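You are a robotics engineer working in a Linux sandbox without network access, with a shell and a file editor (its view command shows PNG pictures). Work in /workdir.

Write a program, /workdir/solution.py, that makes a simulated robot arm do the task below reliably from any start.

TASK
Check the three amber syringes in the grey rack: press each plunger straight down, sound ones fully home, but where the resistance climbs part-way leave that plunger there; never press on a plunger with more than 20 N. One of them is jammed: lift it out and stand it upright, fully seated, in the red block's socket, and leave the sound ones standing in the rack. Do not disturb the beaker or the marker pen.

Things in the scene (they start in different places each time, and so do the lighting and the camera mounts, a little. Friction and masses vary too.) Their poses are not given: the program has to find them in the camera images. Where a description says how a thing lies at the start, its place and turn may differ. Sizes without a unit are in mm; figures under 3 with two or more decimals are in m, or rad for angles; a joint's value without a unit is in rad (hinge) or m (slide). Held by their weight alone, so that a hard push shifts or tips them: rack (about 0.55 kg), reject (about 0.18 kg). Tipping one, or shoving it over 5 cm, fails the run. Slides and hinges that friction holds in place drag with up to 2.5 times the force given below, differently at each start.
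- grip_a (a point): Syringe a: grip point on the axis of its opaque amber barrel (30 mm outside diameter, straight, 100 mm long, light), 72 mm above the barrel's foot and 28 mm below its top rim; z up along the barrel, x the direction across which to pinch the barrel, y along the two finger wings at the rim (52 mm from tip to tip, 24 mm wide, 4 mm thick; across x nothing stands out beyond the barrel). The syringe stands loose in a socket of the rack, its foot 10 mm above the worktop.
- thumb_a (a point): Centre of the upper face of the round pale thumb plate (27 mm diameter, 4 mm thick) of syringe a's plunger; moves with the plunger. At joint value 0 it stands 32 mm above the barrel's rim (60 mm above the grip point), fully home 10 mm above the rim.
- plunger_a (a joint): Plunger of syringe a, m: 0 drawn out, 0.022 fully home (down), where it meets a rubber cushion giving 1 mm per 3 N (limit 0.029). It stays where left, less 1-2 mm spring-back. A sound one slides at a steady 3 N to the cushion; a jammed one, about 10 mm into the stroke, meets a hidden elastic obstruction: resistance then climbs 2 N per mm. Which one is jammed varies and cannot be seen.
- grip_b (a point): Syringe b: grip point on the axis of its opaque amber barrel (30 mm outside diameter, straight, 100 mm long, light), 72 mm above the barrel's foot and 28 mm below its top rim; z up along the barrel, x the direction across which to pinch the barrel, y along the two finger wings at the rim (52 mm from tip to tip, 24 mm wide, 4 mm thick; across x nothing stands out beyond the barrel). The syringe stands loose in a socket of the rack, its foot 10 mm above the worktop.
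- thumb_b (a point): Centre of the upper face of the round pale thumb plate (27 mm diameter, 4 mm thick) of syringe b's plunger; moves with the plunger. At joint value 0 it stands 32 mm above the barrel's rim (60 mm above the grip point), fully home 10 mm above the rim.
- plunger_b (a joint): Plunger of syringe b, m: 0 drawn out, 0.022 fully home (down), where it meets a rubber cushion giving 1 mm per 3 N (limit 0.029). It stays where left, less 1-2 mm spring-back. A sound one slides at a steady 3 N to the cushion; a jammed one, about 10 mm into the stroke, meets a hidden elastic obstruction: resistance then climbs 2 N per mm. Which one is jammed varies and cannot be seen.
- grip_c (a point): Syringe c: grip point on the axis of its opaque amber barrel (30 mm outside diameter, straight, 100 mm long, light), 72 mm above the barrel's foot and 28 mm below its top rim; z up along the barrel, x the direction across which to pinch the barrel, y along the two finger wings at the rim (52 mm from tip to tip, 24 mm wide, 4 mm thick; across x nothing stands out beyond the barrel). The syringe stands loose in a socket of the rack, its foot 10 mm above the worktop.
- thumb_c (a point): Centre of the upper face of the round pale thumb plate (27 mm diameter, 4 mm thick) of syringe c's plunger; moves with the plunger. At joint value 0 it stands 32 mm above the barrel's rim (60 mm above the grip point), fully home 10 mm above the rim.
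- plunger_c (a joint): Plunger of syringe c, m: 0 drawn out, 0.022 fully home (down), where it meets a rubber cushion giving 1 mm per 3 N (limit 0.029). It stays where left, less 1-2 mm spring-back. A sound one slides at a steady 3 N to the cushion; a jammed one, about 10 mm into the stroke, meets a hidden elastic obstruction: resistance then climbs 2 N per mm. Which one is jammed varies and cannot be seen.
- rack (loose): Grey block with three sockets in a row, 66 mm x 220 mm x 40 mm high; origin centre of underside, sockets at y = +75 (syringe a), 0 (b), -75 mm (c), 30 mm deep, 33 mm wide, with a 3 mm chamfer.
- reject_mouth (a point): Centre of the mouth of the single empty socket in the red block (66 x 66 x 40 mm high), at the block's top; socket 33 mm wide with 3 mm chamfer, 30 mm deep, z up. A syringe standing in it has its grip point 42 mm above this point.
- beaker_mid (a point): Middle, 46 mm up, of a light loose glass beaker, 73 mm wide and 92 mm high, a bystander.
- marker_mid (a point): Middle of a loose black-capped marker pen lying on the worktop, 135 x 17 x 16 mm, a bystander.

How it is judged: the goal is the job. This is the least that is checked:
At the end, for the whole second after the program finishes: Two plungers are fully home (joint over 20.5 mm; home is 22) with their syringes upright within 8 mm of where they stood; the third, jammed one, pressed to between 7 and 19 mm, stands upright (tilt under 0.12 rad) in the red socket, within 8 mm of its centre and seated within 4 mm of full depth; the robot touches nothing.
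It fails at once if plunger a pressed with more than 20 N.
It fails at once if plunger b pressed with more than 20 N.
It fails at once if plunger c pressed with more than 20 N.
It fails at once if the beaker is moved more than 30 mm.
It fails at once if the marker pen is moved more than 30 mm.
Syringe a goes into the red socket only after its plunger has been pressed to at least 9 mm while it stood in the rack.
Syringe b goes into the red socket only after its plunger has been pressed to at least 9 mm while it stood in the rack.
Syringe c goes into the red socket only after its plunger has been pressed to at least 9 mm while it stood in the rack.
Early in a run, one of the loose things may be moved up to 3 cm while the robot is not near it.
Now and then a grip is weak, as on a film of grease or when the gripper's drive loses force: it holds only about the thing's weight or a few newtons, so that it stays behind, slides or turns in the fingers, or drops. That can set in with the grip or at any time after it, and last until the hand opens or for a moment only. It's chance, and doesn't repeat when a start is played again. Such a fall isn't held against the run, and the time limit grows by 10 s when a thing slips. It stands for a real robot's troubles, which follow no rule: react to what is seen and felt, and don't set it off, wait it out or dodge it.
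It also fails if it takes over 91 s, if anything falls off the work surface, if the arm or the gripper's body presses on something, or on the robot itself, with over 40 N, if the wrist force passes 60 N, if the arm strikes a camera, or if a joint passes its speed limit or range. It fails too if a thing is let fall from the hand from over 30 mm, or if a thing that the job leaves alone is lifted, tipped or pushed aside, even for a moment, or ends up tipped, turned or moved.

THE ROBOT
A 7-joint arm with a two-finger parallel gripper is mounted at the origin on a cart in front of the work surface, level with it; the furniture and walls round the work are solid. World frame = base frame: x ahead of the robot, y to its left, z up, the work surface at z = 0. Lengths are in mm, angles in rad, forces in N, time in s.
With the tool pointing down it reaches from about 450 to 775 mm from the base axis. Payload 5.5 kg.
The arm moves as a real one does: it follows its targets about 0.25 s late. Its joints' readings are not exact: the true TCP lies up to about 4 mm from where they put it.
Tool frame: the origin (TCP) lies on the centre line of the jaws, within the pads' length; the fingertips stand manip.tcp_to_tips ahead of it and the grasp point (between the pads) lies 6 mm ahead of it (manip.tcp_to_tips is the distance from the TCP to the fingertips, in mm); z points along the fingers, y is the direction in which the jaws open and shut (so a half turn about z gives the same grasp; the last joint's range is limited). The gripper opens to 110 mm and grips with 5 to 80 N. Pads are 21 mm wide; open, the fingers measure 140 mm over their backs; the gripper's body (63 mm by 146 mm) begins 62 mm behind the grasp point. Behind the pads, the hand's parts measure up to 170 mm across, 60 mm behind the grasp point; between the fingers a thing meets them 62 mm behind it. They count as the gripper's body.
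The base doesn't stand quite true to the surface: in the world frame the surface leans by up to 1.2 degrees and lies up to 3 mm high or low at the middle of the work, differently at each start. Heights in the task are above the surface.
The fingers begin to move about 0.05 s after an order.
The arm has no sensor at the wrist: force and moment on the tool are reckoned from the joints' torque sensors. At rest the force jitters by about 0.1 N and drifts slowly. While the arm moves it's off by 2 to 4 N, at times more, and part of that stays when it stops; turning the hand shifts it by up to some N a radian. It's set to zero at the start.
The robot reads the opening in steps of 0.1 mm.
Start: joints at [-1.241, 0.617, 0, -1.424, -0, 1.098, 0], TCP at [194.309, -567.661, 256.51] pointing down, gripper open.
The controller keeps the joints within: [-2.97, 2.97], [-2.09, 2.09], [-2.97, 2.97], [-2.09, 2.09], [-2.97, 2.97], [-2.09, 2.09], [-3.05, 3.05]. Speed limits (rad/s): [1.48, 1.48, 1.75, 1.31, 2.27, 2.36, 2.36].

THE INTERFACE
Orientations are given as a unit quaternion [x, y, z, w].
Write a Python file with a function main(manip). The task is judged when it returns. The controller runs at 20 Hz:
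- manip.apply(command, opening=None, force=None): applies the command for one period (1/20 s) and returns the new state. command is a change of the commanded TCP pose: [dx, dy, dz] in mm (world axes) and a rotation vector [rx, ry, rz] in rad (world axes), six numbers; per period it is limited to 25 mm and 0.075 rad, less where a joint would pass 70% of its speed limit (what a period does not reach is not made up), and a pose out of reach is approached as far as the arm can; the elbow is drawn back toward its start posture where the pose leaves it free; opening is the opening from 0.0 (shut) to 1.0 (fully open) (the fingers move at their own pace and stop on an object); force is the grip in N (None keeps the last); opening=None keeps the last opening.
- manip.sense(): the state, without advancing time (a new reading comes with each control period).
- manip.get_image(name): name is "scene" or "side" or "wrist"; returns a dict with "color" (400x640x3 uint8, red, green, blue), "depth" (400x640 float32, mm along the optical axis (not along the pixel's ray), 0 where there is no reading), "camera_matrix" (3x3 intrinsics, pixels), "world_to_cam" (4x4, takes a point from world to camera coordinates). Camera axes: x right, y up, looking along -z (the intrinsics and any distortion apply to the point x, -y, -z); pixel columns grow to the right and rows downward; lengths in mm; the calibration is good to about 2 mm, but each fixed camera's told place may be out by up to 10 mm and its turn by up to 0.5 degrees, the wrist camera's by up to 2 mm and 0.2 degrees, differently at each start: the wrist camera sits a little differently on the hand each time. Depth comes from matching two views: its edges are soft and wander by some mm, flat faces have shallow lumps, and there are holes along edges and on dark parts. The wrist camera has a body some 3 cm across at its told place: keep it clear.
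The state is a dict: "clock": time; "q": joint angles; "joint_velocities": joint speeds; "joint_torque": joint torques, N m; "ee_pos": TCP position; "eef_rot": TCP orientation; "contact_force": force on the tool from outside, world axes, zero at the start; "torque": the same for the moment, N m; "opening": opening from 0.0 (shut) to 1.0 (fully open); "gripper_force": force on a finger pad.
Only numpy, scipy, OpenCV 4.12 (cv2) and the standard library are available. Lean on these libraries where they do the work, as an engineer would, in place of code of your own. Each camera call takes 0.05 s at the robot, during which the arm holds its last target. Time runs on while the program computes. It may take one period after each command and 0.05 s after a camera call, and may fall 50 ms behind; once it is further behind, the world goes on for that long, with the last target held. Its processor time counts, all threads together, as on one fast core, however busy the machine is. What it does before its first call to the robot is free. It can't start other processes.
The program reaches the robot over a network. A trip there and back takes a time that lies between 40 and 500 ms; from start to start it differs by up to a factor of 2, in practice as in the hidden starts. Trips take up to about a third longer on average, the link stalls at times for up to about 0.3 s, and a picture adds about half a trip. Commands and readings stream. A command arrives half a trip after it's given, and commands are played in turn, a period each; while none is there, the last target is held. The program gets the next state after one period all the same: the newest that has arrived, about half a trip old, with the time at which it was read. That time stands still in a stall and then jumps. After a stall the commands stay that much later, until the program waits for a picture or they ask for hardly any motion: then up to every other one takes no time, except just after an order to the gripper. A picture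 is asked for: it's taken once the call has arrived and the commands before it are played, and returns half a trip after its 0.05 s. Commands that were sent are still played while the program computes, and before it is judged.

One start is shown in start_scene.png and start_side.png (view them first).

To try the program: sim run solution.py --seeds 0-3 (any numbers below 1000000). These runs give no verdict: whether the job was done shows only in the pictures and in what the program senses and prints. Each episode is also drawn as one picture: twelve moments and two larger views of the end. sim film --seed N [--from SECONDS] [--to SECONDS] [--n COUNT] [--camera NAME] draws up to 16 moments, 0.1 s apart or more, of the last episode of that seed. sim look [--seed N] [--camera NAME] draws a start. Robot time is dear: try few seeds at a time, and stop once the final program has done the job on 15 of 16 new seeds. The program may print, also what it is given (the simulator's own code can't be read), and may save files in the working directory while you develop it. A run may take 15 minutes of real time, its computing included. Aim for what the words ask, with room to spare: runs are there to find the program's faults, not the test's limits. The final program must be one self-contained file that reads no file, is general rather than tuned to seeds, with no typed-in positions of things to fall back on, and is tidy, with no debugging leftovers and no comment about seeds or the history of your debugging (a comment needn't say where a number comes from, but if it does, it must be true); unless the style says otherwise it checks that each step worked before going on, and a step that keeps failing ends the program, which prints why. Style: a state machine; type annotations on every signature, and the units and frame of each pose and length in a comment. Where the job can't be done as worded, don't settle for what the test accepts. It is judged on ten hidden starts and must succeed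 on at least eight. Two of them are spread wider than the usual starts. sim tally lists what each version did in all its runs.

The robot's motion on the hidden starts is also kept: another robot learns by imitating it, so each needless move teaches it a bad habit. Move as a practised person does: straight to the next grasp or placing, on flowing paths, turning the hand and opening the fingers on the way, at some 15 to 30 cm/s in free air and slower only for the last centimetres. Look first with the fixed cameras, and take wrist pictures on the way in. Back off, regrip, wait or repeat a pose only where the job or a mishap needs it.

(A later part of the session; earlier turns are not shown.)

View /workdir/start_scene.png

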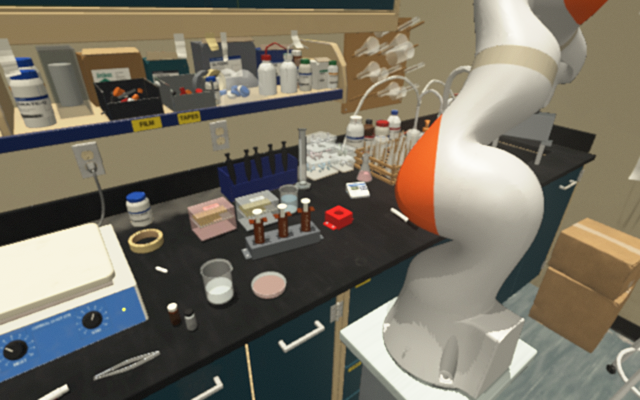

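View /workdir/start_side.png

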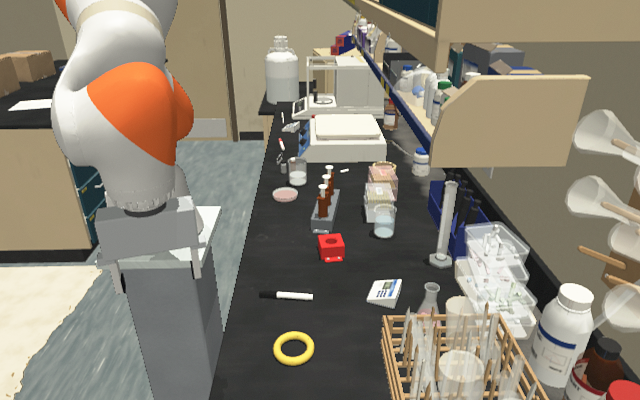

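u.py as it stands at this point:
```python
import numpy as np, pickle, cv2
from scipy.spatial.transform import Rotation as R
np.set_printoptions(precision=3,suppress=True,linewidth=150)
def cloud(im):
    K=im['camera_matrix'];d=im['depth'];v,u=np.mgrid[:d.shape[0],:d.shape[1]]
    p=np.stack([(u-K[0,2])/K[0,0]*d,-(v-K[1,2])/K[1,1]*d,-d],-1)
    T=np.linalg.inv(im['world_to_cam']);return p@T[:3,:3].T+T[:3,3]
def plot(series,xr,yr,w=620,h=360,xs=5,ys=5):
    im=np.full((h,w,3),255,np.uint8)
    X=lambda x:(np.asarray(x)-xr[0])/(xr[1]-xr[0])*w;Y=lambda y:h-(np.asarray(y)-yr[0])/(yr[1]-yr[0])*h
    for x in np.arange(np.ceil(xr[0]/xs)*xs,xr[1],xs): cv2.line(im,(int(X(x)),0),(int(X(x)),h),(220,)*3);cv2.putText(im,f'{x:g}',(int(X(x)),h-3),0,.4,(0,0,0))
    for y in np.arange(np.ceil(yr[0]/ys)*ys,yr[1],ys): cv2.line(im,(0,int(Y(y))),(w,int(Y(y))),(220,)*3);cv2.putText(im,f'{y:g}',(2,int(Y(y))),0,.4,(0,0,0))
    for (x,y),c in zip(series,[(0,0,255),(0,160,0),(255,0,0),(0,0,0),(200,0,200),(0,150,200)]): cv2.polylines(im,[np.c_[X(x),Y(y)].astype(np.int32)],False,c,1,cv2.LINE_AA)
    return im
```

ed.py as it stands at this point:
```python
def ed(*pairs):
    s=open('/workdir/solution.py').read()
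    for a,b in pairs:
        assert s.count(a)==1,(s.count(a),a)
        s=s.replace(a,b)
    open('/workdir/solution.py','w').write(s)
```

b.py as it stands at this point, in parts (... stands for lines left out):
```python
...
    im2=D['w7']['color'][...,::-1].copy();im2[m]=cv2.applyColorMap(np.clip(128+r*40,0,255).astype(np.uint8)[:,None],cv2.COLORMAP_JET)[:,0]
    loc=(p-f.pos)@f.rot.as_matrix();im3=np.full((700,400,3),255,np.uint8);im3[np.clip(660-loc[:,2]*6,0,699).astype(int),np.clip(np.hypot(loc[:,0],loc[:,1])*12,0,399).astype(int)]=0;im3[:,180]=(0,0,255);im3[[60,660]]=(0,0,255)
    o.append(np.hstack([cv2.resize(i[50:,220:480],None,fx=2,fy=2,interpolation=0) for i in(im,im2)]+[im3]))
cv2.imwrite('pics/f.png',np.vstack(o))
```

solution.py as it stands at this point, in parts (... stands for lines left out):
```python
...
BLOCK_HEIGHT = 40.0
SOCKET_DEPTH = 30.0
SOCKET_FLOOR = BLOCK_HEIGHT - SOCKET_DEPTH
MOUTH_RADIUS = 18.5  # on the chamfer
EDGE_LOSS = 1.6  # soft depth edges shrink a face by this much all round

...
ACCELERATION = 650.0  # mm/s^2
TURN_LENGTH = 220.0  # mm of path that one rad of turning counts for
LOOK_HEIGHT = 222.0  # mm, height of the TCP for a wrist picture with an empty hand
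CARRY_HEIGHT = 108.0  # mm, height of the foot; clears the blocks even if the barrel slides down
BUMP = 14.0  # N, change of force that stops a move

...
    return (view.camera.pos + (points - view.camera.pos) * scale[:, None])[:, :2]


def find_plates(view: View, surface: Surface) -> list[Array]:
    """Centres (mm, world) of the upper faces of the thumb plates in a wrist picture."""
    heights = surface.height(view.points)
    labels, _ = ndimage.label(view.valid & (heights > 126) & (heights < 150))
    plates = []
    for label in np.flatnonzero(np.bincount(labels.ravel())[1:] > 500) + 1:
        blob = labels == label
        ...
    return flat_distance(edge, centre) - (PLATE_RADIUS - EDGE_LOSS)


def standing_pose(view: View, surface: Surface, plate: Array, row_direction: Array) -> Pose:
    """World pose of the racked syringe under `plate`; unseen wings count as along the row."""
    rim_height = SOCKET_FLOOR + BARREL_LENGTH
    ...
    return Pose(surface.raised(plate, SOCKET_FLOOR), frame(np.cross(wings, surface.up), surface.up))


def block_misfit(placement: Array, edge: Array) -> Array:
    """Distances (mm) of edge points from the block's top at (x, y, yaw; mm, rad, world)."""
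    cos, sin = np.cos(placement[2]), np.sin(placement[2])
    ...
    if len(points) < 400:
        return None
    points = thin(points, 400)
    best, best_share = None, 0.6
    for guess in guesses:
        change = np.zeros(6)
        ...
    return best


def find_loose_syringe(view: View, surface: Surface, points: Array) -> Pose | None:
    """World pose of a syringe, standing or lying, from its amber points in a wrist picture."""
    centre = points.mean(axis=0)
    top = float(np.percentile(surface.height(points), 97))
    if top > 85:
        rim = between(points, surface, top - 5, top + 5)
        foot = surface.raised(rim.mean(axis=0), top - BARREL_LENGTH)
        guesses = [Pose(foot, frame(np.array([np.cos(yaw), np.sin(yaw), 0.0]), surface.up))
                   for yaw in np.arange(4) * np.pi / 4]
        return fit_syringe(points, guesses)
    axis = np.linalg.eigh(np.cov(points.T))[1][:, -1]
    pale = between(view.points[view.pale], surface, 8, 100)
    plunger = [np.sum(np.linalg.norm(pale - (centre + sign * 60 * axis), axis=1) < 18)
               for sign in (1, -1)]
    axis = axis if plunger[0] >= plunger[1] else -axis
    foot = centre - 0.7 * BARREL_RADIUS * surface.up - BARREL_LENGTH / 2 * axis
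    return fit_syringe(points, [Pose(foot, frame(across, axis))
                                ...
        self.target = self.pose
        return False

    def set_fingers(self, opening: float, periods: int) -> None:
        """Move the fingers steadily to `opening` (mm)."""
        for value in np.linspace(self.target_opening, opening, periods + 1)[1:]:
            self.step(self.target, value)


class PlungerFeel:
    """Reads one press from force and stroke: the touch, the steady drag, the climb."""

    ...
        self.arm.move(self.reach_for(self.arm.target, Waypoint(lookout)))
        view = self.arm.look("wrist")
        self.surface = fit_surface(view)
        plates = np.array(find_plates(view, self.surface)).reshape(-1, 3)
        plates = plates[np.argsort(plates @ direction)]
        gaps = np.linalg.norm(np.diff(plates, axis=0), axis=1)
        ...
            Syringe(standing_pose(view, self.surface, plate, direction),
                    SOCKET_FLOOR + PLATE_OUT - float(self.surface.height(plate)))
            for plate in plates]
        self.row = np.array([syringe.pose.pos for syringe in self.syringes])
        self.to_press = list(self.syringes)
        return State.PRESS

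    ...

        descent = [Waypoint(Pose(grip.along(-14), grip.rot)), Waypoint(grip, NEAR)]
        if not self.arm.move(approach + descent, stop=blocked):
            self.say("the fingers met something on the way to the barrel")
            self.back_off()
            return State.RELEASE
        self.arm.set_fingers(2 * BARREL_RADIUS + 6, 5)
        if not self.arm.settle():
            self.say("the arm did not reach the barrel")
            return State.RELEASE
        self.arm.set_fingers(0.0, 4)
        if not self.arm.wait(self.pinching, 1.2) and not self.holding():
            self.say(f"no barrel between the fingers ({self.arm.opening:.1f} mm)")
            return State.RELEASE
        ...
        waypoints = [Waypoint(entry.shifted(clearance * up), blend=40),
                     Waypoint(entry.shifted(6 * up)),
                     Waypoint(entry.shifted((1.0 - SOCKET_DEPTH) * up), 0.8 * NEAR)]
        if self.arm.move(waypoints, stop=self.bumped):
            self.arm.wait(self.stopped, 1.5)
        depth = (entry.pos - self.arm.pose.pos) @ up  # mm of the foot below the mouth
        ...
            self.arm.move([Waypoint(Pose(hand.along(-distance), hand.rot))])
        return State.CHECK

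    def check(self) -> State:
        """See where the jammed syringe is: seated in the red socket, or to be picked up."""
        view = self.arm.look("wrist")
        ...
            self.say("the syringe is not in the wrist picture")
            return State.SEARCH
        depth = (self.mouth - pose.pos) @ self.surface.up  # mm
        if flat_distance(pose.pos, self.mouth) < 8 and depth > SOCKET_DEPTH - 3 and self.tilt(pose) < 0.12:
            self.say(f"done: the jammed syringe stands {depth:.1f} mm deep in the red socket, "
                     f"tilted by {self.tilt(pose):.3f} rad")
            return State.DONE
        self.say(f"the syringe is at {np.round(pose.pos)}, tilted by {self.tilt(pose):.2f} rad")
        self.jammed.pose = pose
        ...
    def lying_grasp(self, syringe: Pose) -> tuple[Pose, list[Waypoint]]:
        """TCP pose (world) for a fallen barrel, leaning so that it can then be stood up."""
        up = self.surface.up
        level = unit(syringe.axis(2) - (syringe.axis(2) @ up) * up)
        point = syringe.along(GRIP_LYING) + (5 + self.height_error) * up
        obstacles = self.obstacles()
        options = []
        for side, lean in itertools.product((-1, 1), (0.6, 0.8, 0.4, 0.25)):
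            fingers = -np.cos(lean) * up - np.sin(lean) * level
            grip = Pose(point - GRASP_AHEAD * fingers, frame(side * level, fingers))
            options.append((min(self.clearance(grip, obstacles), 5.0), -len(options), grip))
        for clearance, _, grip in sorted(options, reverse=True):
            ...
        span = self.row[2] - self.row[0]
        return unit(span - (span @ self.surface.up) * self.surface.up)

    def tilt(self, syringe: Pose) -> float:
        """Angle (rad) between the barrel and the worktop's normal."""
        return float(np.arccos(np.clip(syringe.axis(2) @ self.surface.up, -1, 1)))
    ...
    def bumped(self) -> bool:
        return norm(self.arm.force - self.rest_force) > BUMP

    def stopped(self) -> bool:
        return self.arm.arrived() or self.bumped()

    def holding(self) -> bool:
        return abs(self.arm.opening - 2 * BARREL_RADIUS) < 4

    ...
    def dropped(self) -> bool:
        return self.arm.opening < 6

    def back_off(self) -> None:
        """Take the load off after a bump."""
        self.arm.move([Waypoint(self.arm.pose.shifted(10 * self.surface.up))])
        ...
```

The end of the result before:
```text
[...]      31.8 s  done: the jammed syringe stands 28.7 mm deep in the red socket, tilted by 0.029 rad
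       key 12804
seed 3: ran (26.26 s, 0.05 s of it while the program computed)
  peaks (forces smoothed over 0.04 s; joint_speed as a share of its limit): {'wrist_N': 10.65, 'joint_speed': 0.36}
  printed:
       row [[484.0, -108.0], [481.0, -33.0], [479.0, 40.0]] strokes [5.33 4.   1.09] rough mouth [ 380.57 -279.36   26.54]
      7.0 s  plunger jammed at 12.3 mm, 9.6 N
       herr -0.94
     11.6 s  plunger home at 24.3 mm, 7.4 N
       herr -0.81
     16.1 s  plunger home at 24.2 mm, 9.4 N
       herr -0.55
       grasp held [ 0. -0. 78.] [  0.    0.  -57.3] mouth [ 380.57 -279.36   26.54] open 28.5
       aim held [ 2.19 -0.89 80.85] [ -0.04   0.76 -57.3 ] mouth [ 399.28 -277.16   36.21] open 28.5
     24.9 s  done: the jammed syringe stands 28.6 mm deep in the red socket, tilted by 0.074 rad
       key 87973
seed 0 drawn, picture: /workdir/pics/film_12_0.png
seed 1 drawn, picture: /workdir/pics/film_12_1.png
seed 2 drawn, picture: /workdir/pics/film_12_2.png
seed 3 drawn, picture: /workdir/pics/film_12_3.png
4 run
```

```bash
cd /workdir; cat > v.py <<'E'
from u import *
import sys
rows=[];pl=[]
for k in sys.argv[1:]:
    D=pickle.load(open(f'data/r_{k}.pkl','rb'));L=D['log'];t=L[:,0];print(k,[(n,round(c,1)) for n,c,_ in D['ev']])
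    ims=[cv2.putText(cv2.resize(i['color'][...,::-1],(480,300)),f'{c:.1f}',(5,20),0,.7,(0,255,0),2) for n,c,i in D['ims'][3:]][:8]
    while len(ims)%4:ims.append(ims[0]*0)
    rows+=[np.hstack(ims[i:i+4]) for i in range(0,len(ims),4)]
    tu,iu=np.unique(t,return_index=True);sp=np.linalg.norm(np.gradient(L[iu,4:7],tu,axis=0),axis=1)
    pl.append(plot([(t,L[:,9]),(t,L[:,7]),(t,L[:,8]),(t,L[:,6]/10),(tu,sp/10),(t,L[:,10]*11)],(0,max(28,t[-1])),(-8,30),1900,380,1))
cv2.imwrite('pics/w.png',np.vstack(rows));cv2.imwrite('pics/f.png',np.vstack(pl))
E
python3 v.py 3941 26162 12804 87973
```

View /workdir/pics/w.png

View /workdir/pics/f.png

```text
3941 [('survey', 0.0), ('inspect', 0.9), ('press', 4.7), ('press', 9.0), ('press', 11.8), ('decide', 16.5), ('grasp', 16.5), ('carry', 19.4), ('aim', 21.5), ('insert', 21.9), ('release', 24.3), ('check', 25.3), ('grasp', 26.0), ('carry', 28.7), ('aim', 29.7), ('insert', 30.1), ('release', 32.3), ('check', 33.4)]
26162 [('survey', 0.0), ('inspect', 0.7), ('press', 4.7), ('press', 7.3), ('press', 11.9), ('decide', 16.2), ('grasp', 16.2), ('carry', 19.1), ('aim', 22.0), ('insert', 22.2), ('release', 24.2), ('check', 25.2)]
12804 [('survey', 0.0), ('inspect', 0.8), ('press', 4.3), ('press', 9.0), ('press', 13.3), ('decide', 16.0), ('grasp', 16.0), ('carry', 18.6), ('aim', 20.3), ('insert', 20.7), ('release', 22.7), ('check', 23.7), ('grasp', 24.2), ('carry', 26.8), ('aim', 27.8), ('insert', 28.2), ('release', 30.3), ('check', 31.3)]
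87973 [('survey', 0.0), ('inspect', 0.8), ('press', 4.0), ('press', 7.0), ('press', 11.6), ('decide', 16.1), ('grasp', 16.1), ('carry', 19.0), ('aim', 21.2), ('insert', 21.5), ('release', 23.5), ('check', 24.5)]
```

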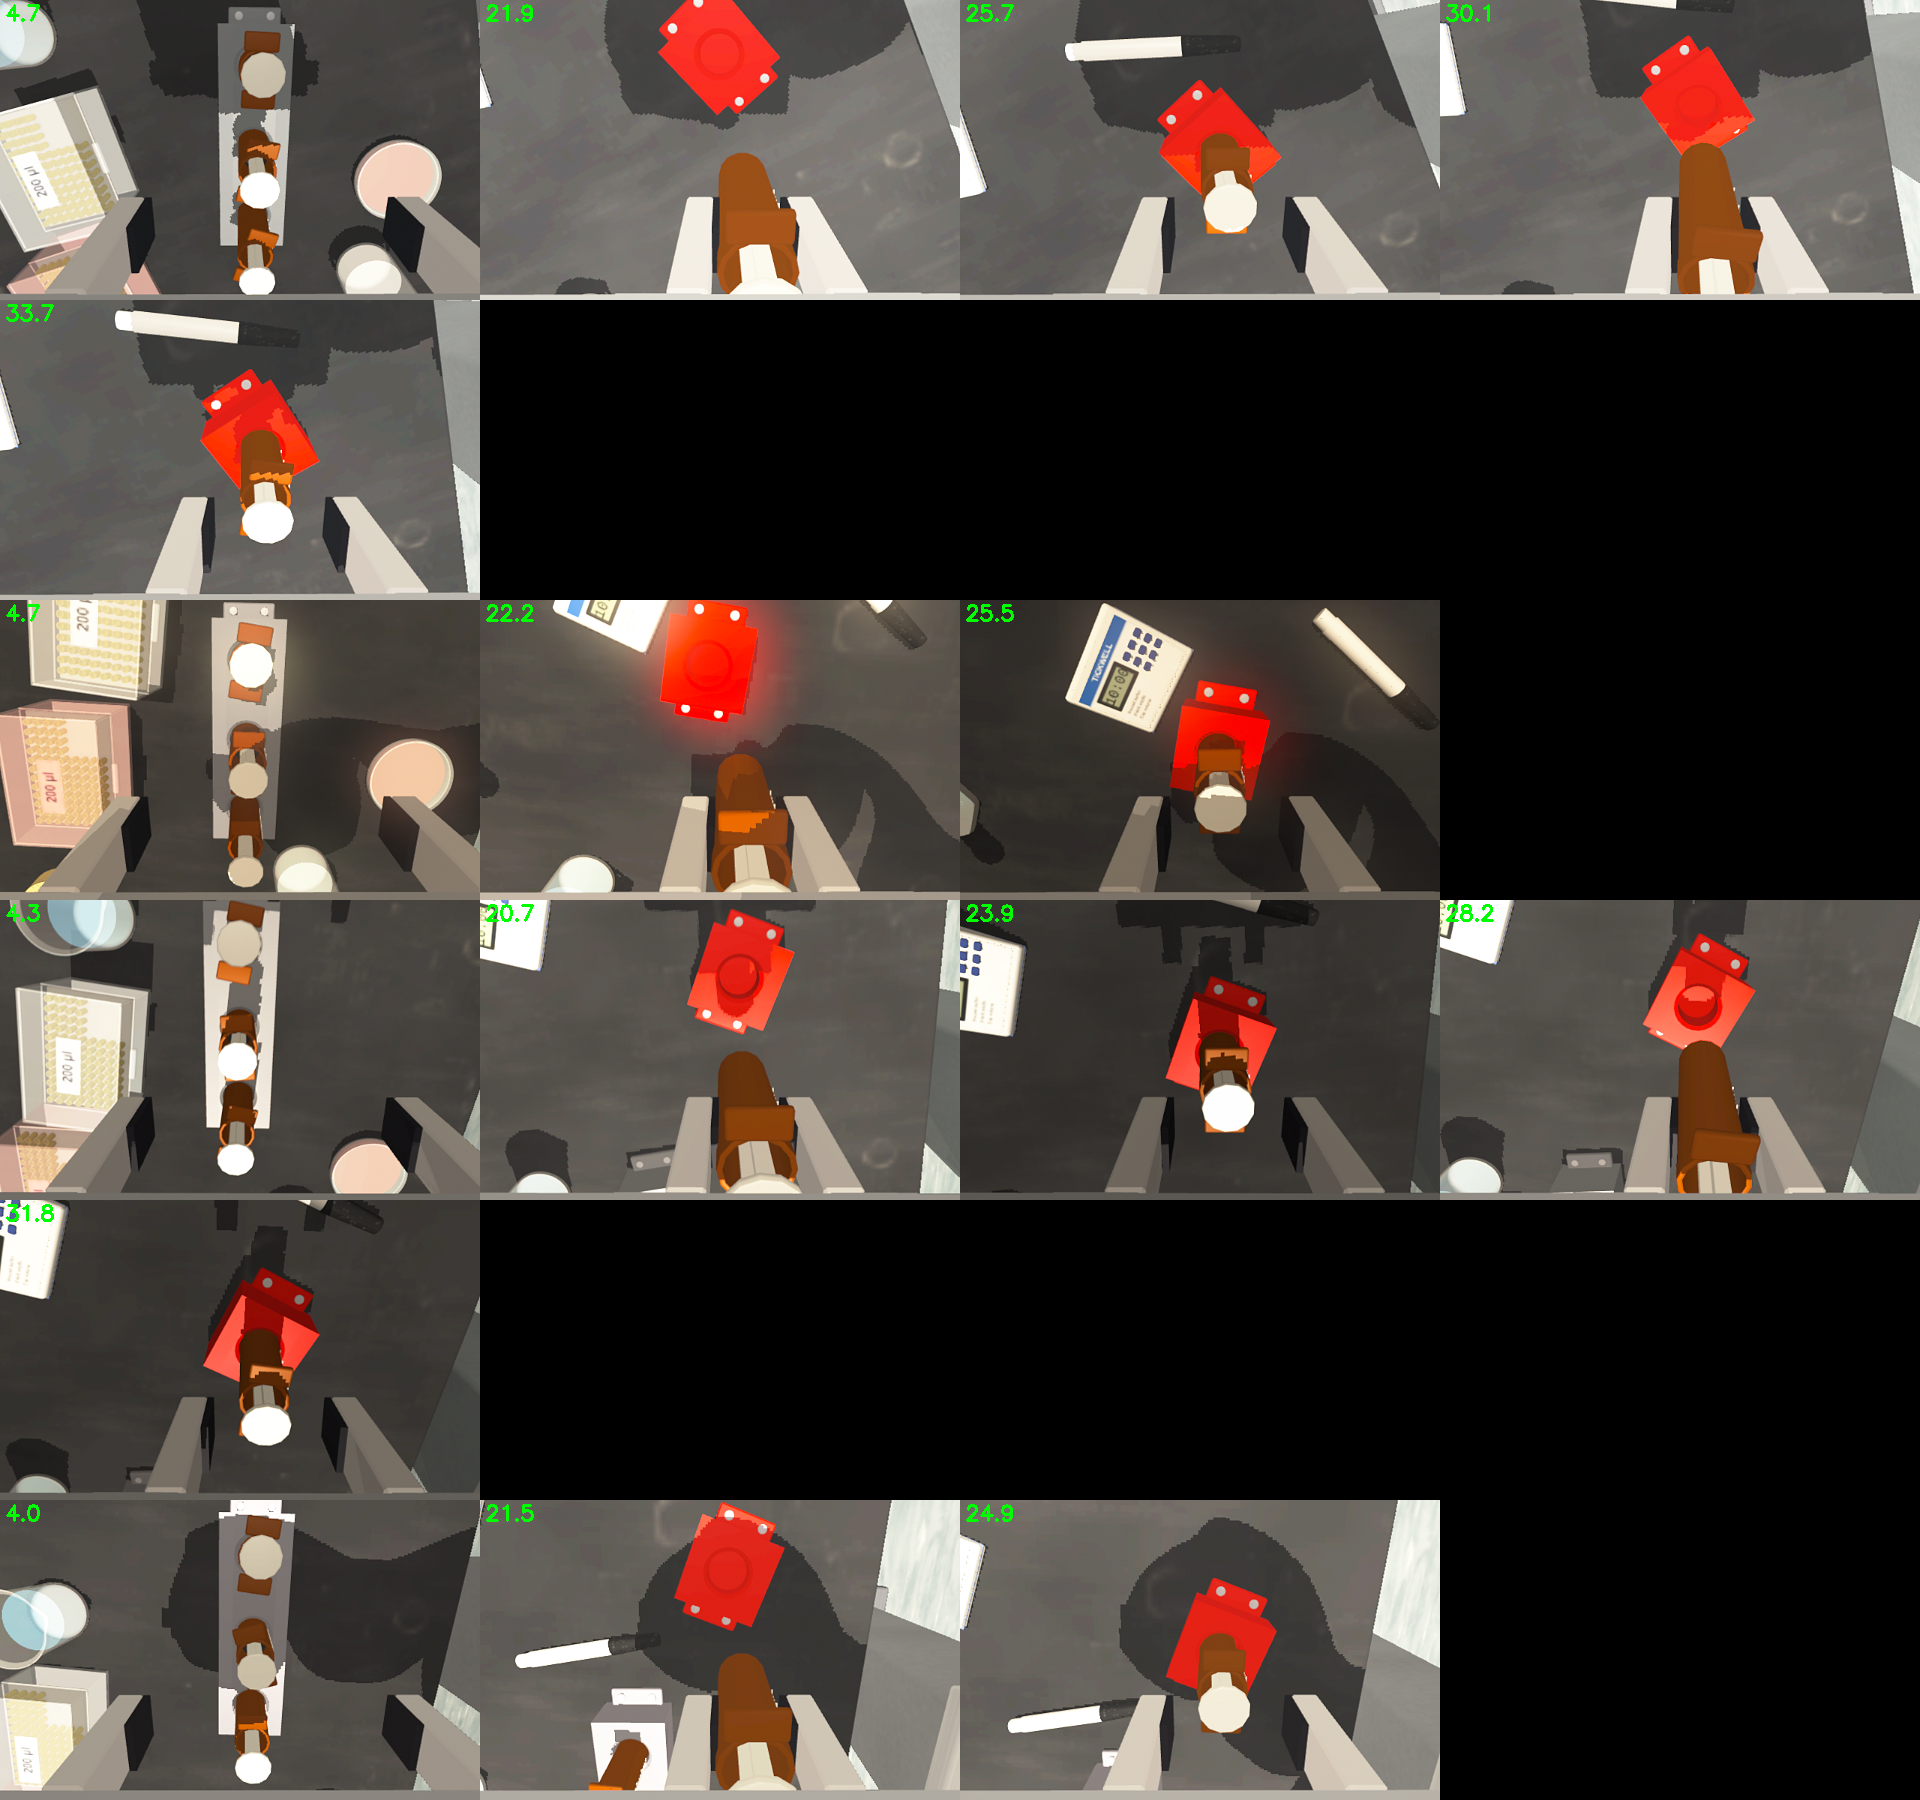

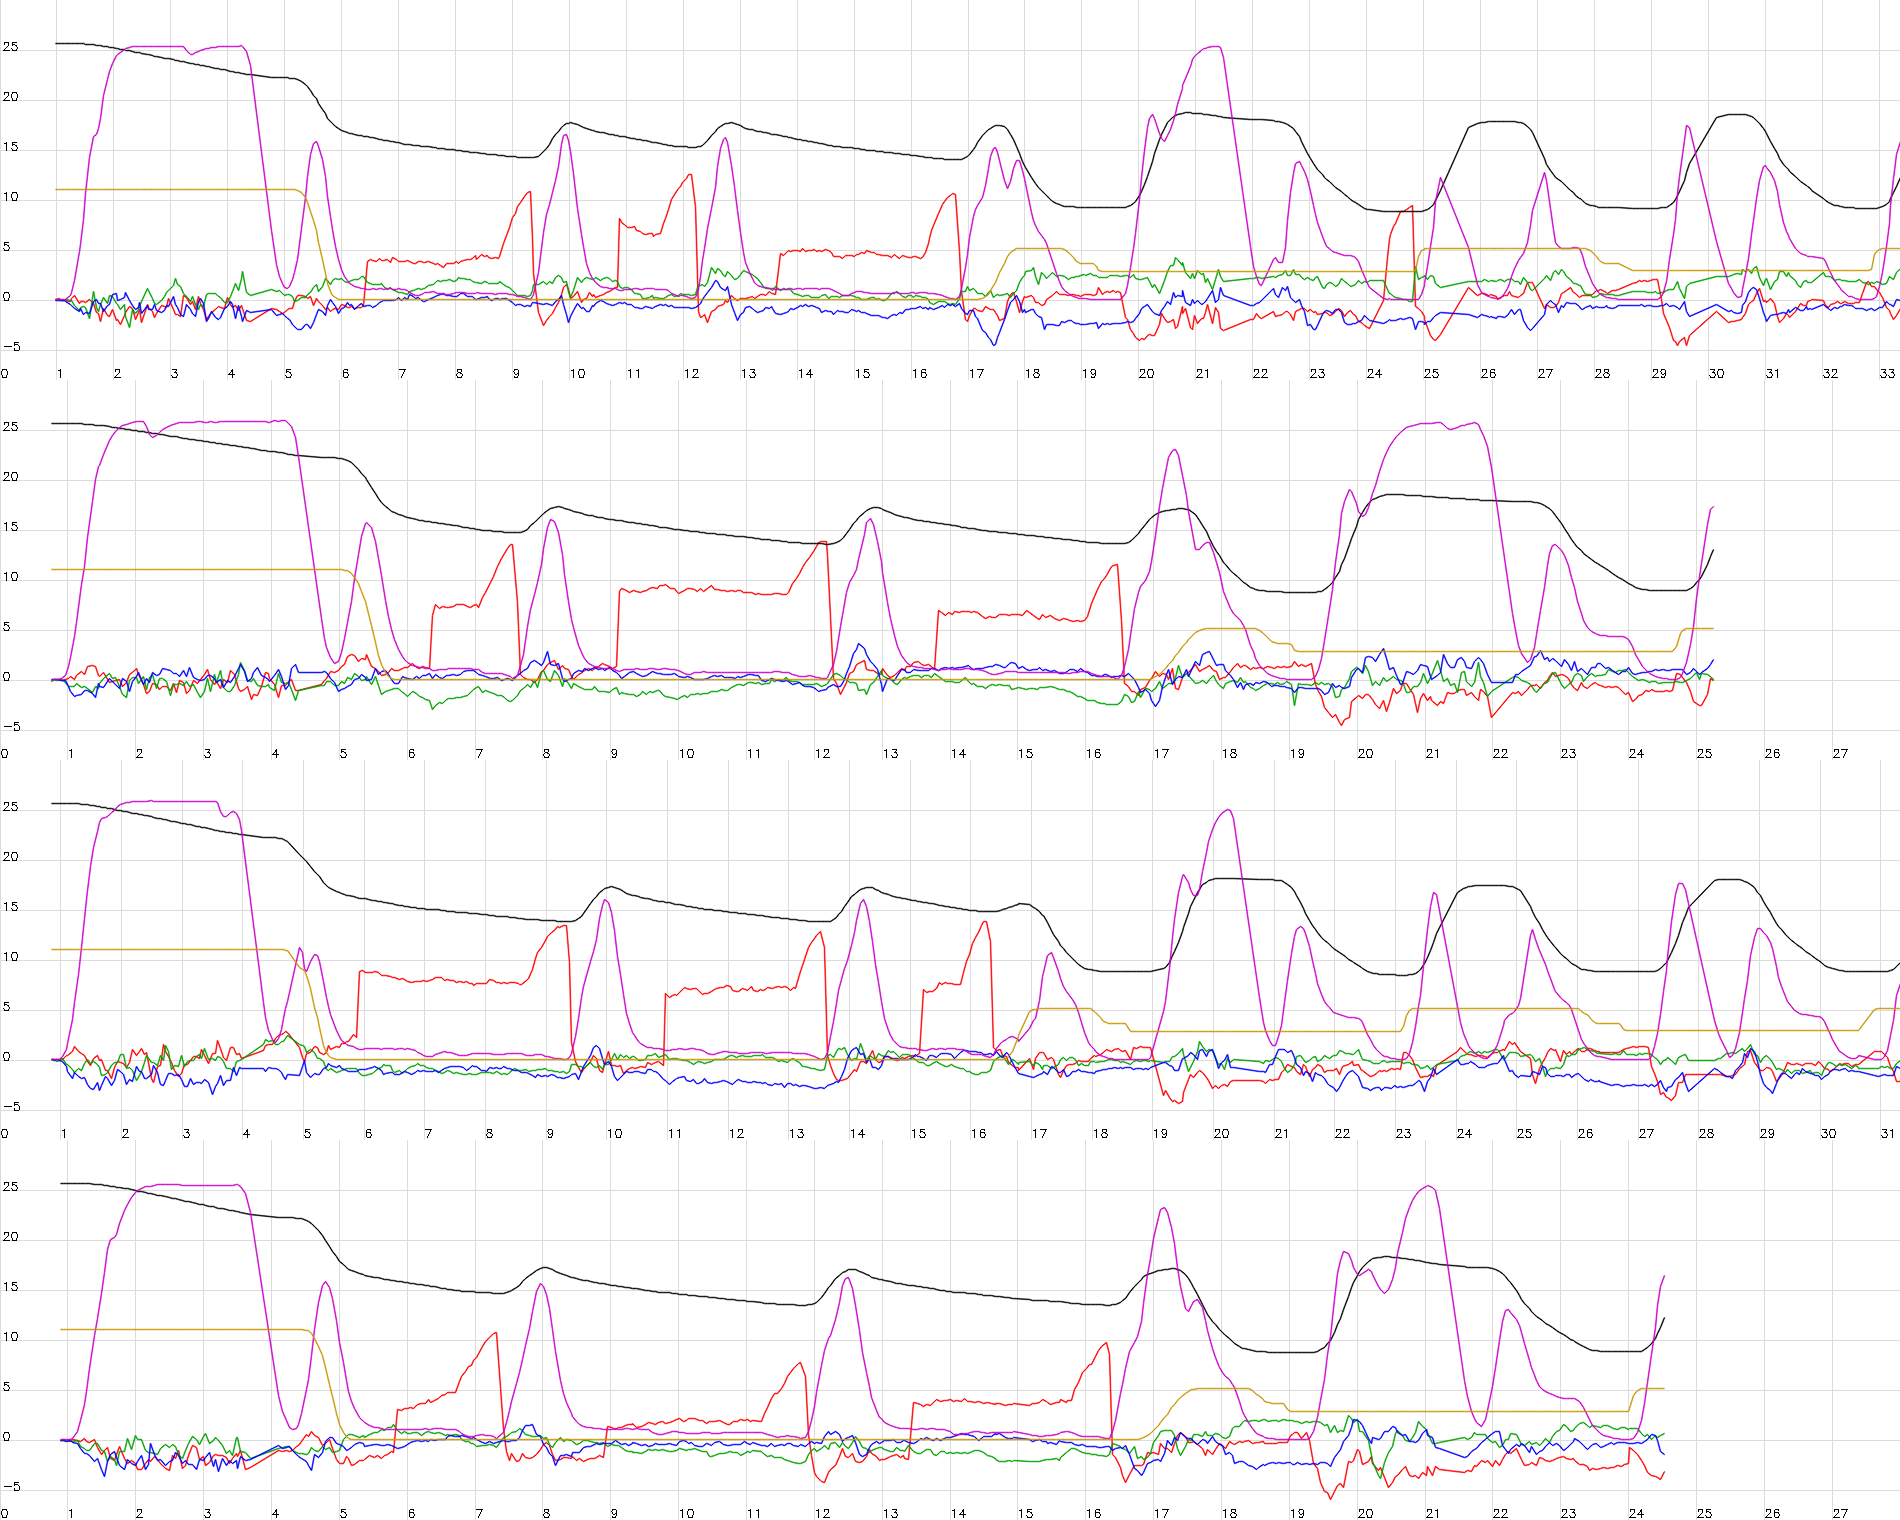

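```bash
cd /workdir; python3 - <<'E'
from ed import ed
s=open('solution.py').read()
def block(a,b): return s[s.index(a):s.index(b,s.index(a))]
ed(
("MOUTH_RADIUS = 18.5","RIM_HEIGHT = SOCKET_FLOOR + BARREL_LENGTH\nMOUTH_RADIUS = 18.5"),
(block("def find_plates","    plates = []"),'''def find_plates(view: View, surface: Surface, rim_height: float) -> list[Array]:
    """Centres (mm, world) of the thumb plates over rims of this height (mm) in a wrist picture."""
    heights = surface.height(view.points)
    labels, _ = ndimage.label(view.valid & (heights > rim_height + 6) & (heights < rim_height + 38))
'''),
(block("def standing_pose","def block_misfit"),'''def standing_pose(view: View, surface: Surface, plate: Array, rim_height: float) -> Pose | None:
    """World pose of the upright syringe under `plate`, whose wings are near this height (mm)."""
    wings = between(view.points[view.valid], surface, rim_height - 3, rim_height + 3)
    spokes = wings - surface.raised(plate, rim_height)
    lengths = np.linalg.norm(spokes, axis=1)
    own = (lengths > 18) & (lengths < 31)
    if own.sum() < 60:
        return None
    direction = np.linalg.eigh(spokes[own].T @ spokes[own])[1][:, -1]
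    foot = surface.raised(plate, float(np.median(surface.height(wings[own]))) - BARREL_LENGTH)
    return Pose(foot, frame(np.cross(direction, surface.up), surface.up))


'''),
(block("def find_loose_syringe","    pale = between"),'''def find_loose_syringe(view: View, surface: Surface, points: Array) -> Pose | None:
    """World pose of a syringe, standing or fallen, from its amber points in a wrist picture."""
    heights = surface.height(points)
    top = heights > np.percentile(heights, 90) - 3
    rim, rim_height = points[top].mean(axis=0), float(np.median(heights[top]))
    if rim_height > BARREL_LENGTH - 8:
        for plate in find_plates(view, surface, rim_height):
            if flat_distance(plate, rim) < 2 * BARREL_RADIUS:
                return standing_pose(view, surface, plate, rim_height)
        return None
    centre = points.mean(axis=0)
    axis = np.linalg.eigh(np.cov(points.T))[1][:, -1]
    if np.ptp(np.percentile(points @ axis, [1, 99])) < 0.88 * BARREL_LENGTH:
        return None  # partly out of sight
'''),
("best, best_share = None, 0.6","best, best_share = None, 0.68"),
(block("        plates = np.array(find_plates","        self.row = np.array([syringe.pose.pos"),'''        plates = sorted(find_plates(view, self.surface, RIM_HEIGHT), key=direction.dot)
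        poses = [standing_pose(view, self.surface, plate, RIM_HEIGHT) for plate in plates]
        self.syringes = [Syringe(pose, PLATE_OUT - norm(plate - pose.pos))
                         for plate, pose in zip(plates, poses) if pose is not None]
        feet = np.array([syringe.pose.pos for syringe in self.syringes]).reshape(-1, 3)
        gaps = np.linalg.norm(np.diff(feet, axis=0), axis=1)
        if len(feet) != 3 or np.abs(gaps - PITCH).max() > 10:
            self.say(f"{len(feet)} syringes in the wrist picture, not a row of three")
            self.row = self.row + self.row_shift(view, feet)
            return State.INSPECT
'''),
("self.row = np.array([syringe.pose.pos for syringe in self.syringes])\n        self.to_press","self.row = feet\n        self.to_press"),
("    def tilt(self",'''    def row_shift(self, view: View, feet: Array) -> Array:
        """How far (mm, world) the row seems to lie from where it was expected, given part of it."""
        if not len(feet):
            return np.zeros(3)
        direction, middle = self.row_direction(), feet.mean(axis=0)
        # The row goes on at the end where more of the rack shows beyond the syringes seen.
        rack = between(view.points[view.valid], self.surface, BLOCK_HEIGHT - 4, RIM_HEIGHT + 38)
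        behind = np.sum(flat_distance(rack, feet[0] - PITCH * direction) < 2 * BARREL_RADIUS) > 300
        centre = middle + (-1 if behind else 1) * PITCH / 2 * direction
        return (centre - self.row[1]) * [1, 1, 0]

    def tilt(self'''),
("The row goes on at the end where more of the rack shows beyond the syringes seen.","The missing syringe is the nearest one if the rack goes on before those seen."),
(block("        self.arm.set_fingers(2 * BARREL_RADIUS + 6, 5)","        if not self.arm.wait(self.pinching"),'''        # The stiff arm must have come to rest by the time the pads meet the barrel.
        self.arm.close_fingers(2 * BARREL_RADIUS, 8)
        if not self.arm.settle():
            self.say("the arm did not reach the barrel")
            return State.RELEASE
'''),
(block("    def set_fingers","class PlungerFeel"),'''    def back_off(self, offset: Array) -> None:
        """Take the target straight back to `offset` (mm, world) from where the arm was read."""
        start, goal = self.target, self.pose.pos + offset
        periods = int(norm(goal - start.pos) / (0.6 * FAST * PERIOD)) + 1
        for position in np.linspace(start.pos, goal, periods + 1)[1:]:
            self.step(Pose(position, start.rot))

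    def close_fingers(self, width: float, periods: int) -> None:
        """Bring the fingers steadily to a thing's `width` (mm), then squeeze."""
        for opening in [*np.linspace(self.target_opening, width, periods + 1)[1:], 0.0]:
            self.step(self.target, opening)

    def open_fingers(self, opening: float) -> None:
        """Order the `opening` (mm) at once."""
        self.openings = deque([opening] * ARM_LAG_PERIODS)
        self.step(self.target, opening)


'''),
("""way to the barrel")
            self.back_off()
""","""way to the barrel")
            self.arm.back_off(-10 * grip.axis(2))
"""),
(block("        if self.arm.move(waypoints, stop=self.bumped)","    def check(self)"),'''        width = self.arm.opening  # mm
        self.rest_force = self.arm.force

        def slipped() -> bool:
            return self.arm.opening < width - 1.5

        def hindered() -> bool:
            return slipped() or self.bumped()

        def ended() -> bool:
            return hindered() or self.arm.arrived()

        if self.arm.move(waypoints, stop=hindered):
            self.arm.wait(ended, 1.5)
        depth = (entry.pos - self.arm.pose.pos) @ up  # mm of the foot below the mouth
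        if slipped():
            self.say("the syringe has slipped on the way down")
            self.arm.open_fingers(GRASP_OPENING)
            self.arm.back_off(up)
            return State.RELEASE
        if self.bumped():
            self.arm.back_off(up)
        if depth > SOCKET_DEPTH / 3:
            return State.RELEASE
        self.say(f"the barrel was stopped {SOCKET_DEPTH - depth:.0f} mm short of its seat")
        self.arm.settle()
        return State.CARRY

    def release(self) -> State:
        """Open the fingers and draw the hand back off the syringe, if it is still there."""
        empty, hand = self.dropped(), self.arm.target
        self.arm.open_fingers(GRASP_OPENING)
        rise = CLEAR_HEIGHT - float(self.surface.height(hand.pos))  # mm
        if rise > 10 or not empty:
            back = Pose(hand.along(-40), hand.rot)
            rise = max(CLEAR_HEIGHT - float(self.surface.height(back.pos)), 1.0)
            self.arm.move([Waypoint(back), Waypoint(Pose(back.along(-rise), hand.rot))])
        return State.CHECK

'''),
("""        rise = CLEAR_HEIGHT - float(self.surface.height(hand.pos))  # mm
        if rise > 10 or not empty:
            back = Pose(hand.along(-40), hand.rot)
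            rise = max(CLEAR_HEIGHT - float(self.surface.height(back.pos)), 1.0)
            self.arm.move([Waypoint(back), Waypoint(Pose(back.along(-rise), hand.rot))])
""","""        if not empty or self.surface.height(hand.pos) < CLEAR_HEIGHT - 15:
            back = Pose(hand.along(-45), hand.rot)
            rise = max(CLEAR_HEIGHT - float(self.surface.height(back.pos)), 1.0)  # mm
            away = unit(self.surface.up - 3 * hand.axis(2))
            self.arm.move([Waypoint(back), Waypoint(back.shifted(rise * away))])
"""),
("CARRY_HEIGHT = 108.0","CLEAR_HEIGHT = 180.0  # mm, height of the TCP with the fingers clear of a standing syringe\nCARRY_HEIGHT = 108.0"),
(block("        if flat_distance(pose.pos, self.mouth) < 8","            return State.DONE"),'''        # A standing pose is taken plumb under the thumb plate, so a lean shows as an offset.
        offset = flat_distance(pose.along(depth), self.mouth)  # mm
        if self.tilt(pose) < 0.1 and offset < 9 and depth > SOCKET_DEPTH - 3:
            self.say(f"done: the jammed syringe stands {depth:.1f} mm deep in the red socket, "
                     f"its top {offset:.1f} mm off the socket's axis")
'''),
(block("    def stopped(self)","    def holding"),""),
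(block("    def back_off(self) -> None","    def say"),""),
("""        level = unit(syringe.axis(2) - (syringe.axis(2) @ up) * up)
        point = syringe.along(GRIP_LYING) + (5 + self.height_error) * up
""","""        normal = frame(up, syringe.axis(2)).apply([1, 0, 0])
        point = syringe.along(GRIP_LYING) + 5 * normal + self.height_error * up
"""),
("-np.cos(lean) * up - np.sin(lean) * level","-np.cos(lean) * normal - np.sin(lean) * syringe.axis(2)"),
("frame(side * level, fingers)","frame(side * syringe.axis(2), fingers)"),
("itertools.product((-1, 1), (0.6","itertools.product((-1, 1), (0.6"),
)
E
cat > b.py <<'E'
from u import *
from solution import *
for k in(3941,26162,12804,87973):
    D=pickle.load(open(f'data/r_{k}.pkl','rb'));w=View(D['ims'][3][2]);S=fit_surface(w)
    for p in find_plates(w,S,110): q=standing_pose(w,S,p,110);print('  ',p,132-norm(p-q.pos),S.height(q.pos),q.axis(1))
    m=find_mouth(View(D['ims'][4][2]),S);w=View(D['ims'][5][2]);p=between(w.points[w.amber],S,44,200);q=find_loose_syringe(w,S,clusters(p,65,1)[0]);print(k,q.along(30)-m)
    L=D['log'];e={n:i for n,c,i in D['ev'][::-1]};print(L[e['carry']:e['release'],11].min())
E
python3 b.py
cat > inj.py <<'E'
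MODE={3941:('carry',32,7),26162:('carry',0,20),12804:('insert',14,5),87973:('carry',26,7)}
def inject(n,job,r):
    key=int(r.ims[0][2]['color'].sum())%100000 if r.ims else 0
    st,t0,dur=MODE.get(key,('carry',24+key%12,7))
    if n==st and r.hook is None:
        n0=len(r.log)
        def hook(o,f):
            i=len(r.log)-n0
            if i==t0:return 0.30,f
            if i==t0+dur:return 0.,f
            return o,f
        r.hook=hook
E
cat solution.py devtail.py inj.py > devi.py; sim run devi.py --seeds 0-3
```

```text
   [483.047  54.717 144.204] 0.5141201062006928 10.192474464189411 [-0.366 -0.931 -0.012]
   [505.654 125.878 143.799] 1.748108357918568 10.14322809465356 [-0.477 -0.879 -0.012]
   [528.946 196.631 143.103] 3.361082766055347 10.183468011732897 [-0.578 -0.816 -0.012]
3941 [-0.918 -1.012  0.528]
17.992863416438922
   [564.736 112.277 137.969] 3.28477142529664 9.616835545569264 [-0.06  -0.998  0.   ]
   [558.679 185.741 140.499] 0.8222432373685251 9.550803042224905 [-0.078  0.997  0.002]
   [552.122 260.093 138.621] 2.5984220377522433 9.308849931282948 [-0.087  0.996  0.002]
26162 [ 1.041 -0.592  0.   ]
17.937476359074935
   [550.372 -27.378 137.067] 3.3657935922946933 10.17960469031872 [-0.095 -0.995 -0.014]
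   [543.38   46.682 136.933] 4.333063360946781 10.016899597414222 [-0.223  0.975  0.013]
   [537.259 120.996 141.372] 0.8277742163453752 9.947840340929416 [-0.091 -0.996 -0.014]
12804 [-0.182 -0.887  0.431]
17.94049909687601
   [ 481.108 -108.618  135.989] 4.805075390253137 9.371721313321952 [-0.091 -0.996 -0.009]
   [478.375 -34.311 137.754] 3.5526135203128035 9.447312855270077 [-0.319  0.948 -0.001]
   [476.343  39.434 141.073] 0.5827224411586087 9.3454132927591 [-0.033  0.999  0.006]
87973 [ 0.913 -1.044 -0.192]
17.99543434957741
seed 0: ran (40.7 s, 0.14 s of it while the program computed)
  peaks (forces smoothed over 0.04 s; joint_speed as a share of its limit): {'wrist_N': 12.7, 'joint_speed': 0.56}
  printed:
       row [[484.0, 56.0], [506.0, 127.0], [530.0, 198.0]] strokes [0.51 1.75 3.36] rough mouth [ 411.87 -199.69   33.92]
      9.1 s  plunger home at 23.2 mm, 8.5 N
       herr 1.14
     12.0 s  plunger jammed at 12.0 mm, 9.2 N
       herr 1.42
     16.6 s  plunger home at 23.5 mm, 7.7 N
       herr 1.35
       grasp held [ 0.  0. 78.] [  0.    0.  -57.3] mouth [ 411.87 -199.69   33.92] open 28.5
     21.8 s  the syringe has slipped out of the fingers
       aim held [ 0.  0. 78.] [  0.    0.  -57.3] mouth [ 411.87 -199.69   33.92] open 0.4
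     22.4 s  the syringe is not in the wrist picture
     24.4 s  the syringe is at [476. -83.  13.], tilted by 1.21 rad
       grasp held [48.35 -0.   45.13] [-47.29   0.   -32.35] mouth [ 411.87 -199.69   33.92] open 28.8
     29.9 s  the red socket is not in full view
       aim held [47.47 -1.27 46.03] [-46.91   0.36 -32.9 ] mouth [ 385.91 -205.     40.62] open 28.8
     31.7 s  the red socket is not in full view
       aim held [47.81 -1.26 45.92] [-47.12   0.24 -32.6 ] mouth [ 420.97 -174.21   41.19] open 28.8
     33.6 s  the red socket is not in full view
       aim held [47.75 -1.46 45.96] [-47.01   0.37 -32.77] mouth [ 387.82 -196.82   39.02] open 28.8
     35.5 s  the red socket is not in full view
       aim held [47.77 -0.99 45.85] [-47.11  -0.22 -32.62] mouth [ 411.59 -215.22   33.14] open 28.8
     37.5 s  the red socket is not in full view
       aim held [47.76 -1.22 45.97] [-47.08   0.01 -32.67] mouth [ 402.75 -200.17   39.74] open 28.8
     39.3 s  the red socket is not in full view
       aim held [47.76 -1.23 45.86] [-47.07  -0.09 -32.67] mouth [ 385.09 -208.73   42.59] open 28.8
     39.3 s  giving up: CARRY has not led on after 7 tries
       key 3941
seed 1: ran (32.52 s)
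  peaks (forces smoothed over 0.04 s; joint_speed as a share of its limit): {'wrist_N': 12.99, 'joint_speed': 0.43}
  printed:
       row [[563.0, 112.0], [557.0, 186.0], [550.0, 260.0]] strokes [3.28 0.82 2.6 ] rough mouth [ 547.59 -275.61   32.12]
      7.3 s  plunger jammed at 12.2 mm, 10.4 N
       herr 0.29
     11.9 s  plunger home at 23.8 mm, 11.0 N
       herr 0.08
     16.2 s  plunger home at 23.6 mm, 8.5 N
       herr -0.03
       grasp held [-0.  0. 78.] [  0.   -0.  -57.3] mouth [ 547.59 -275.61   32.12] open 28.5
     20.3 s  the syringe has slipped out of the fingers
     20.6 s  the syringe is not in the wrist picture
     22.5 s  the syringe is at [551. 262.   9.], tilted by 0.00 rad
       grasp held [-0.  0. 78.] [ -0.   -0.  -57.3] mouth [ 547.59 -275.61   32.12] open 28.6
       aim held [ 0.48  0.12 78.27] [ -0.48   0.96 -57.29] mouth [ 570.73 -274.79   39.71] open 28.6
     31.1 s  done: the jammed syringe stands 30.2 mm deep in the red socket, its top 1.3 mm off the socket's axis
       key 26162
seed 2: ran (27.82 s)
  peaks (forces smoothed over 0.04 s; joint_speed as a share of its limit): {'wrist_N': 34.6, 'joint_speed': 0.36}
  printed:
       row [[551.0, -26.0], [544.0, 48.0], [538.0, 123.0]] strokes [3.37 4.33 0.83] rough mouth [ 439.13 -262.7    33.53]
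      8.9 s  plunger home at 23.3 mm, 9.1 N
       herr 1.78
     13.3 s  plunger home at 23.5 mm, 11.4 N
       herr 1.94
     16.0 s  plunger jammed at 11.6 mm, 10.8 N
       herr 1.56
       grasp held [ 0.  0. 78.] [  0.    0.  -57.3] mouth [ 439.13 -262.7    33.53] open 28.5
       aim held [ 0.89 -0.43 79.08] [ -0.49  -0.27 -57.3 ] mouth [ 448.19 -257.14   34.66] open 28.5
     21.8 s  the barrel was stopped 31 mm short of its seat
       aim held [ 2.11 -1.11 97.49] [ -1.98   0.02 -57.27] mouth [ 447.8  -257.3    34.63] open 28.5
     26.4 s  done: the jammed syringe stands 29.5 mm deep in the red socket, its top 1.4 mm off the socket's axis
       key 12804
seed 3: ran (24.73 s)
  peaks (forces smoothed over 0.04 s; joint_speed as a share of its limit): {'wrist_N': 10.77, 'joint_speed': 0.36}
  printed:
       row [[484.0, -108.0], [481.0, -33.0], [479.0, 40.0]] strokes [4.81 3.55 0.58] rough mouth [ 380.57 -279.36   26.54]
      6.9 s  plunger jammed at 12.0 mm, 9.7 N
       herr -0.58
     11.3 s  plunger home at 23.9 mm, 7.4 N
       herr -0.65
     15.7 s  plunger home at 23.5 mm, 8.9 N
       herr -0.67
       grasp held [ 0.  0. 78.] [ -0.   -0.  -57.3] mouth [ 380.57 -279.36   26.54] open 28.5
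     20.6 s  the syringe has slipped out of the fingers
     20.9 s  the syringe is not in the wrist picture
     22.9 s  the syringe is at [396. -62.  11.], tilted by 1.56 rad
     23.2 s  giving up: the fallen syringe lies where the hand cannot take it and stand it up
       key 87973
seed 0 drawn, picture: /workdir/pics/film_16_0.png
seed 1 drawn, picture: /workdir/pics/film_16_1.png
seed 2 drawn, picture: /workdir/pics/film_16_2.png
seed 3 drawn, picture: /workdir/pics/film_16_3.png
4 run
```

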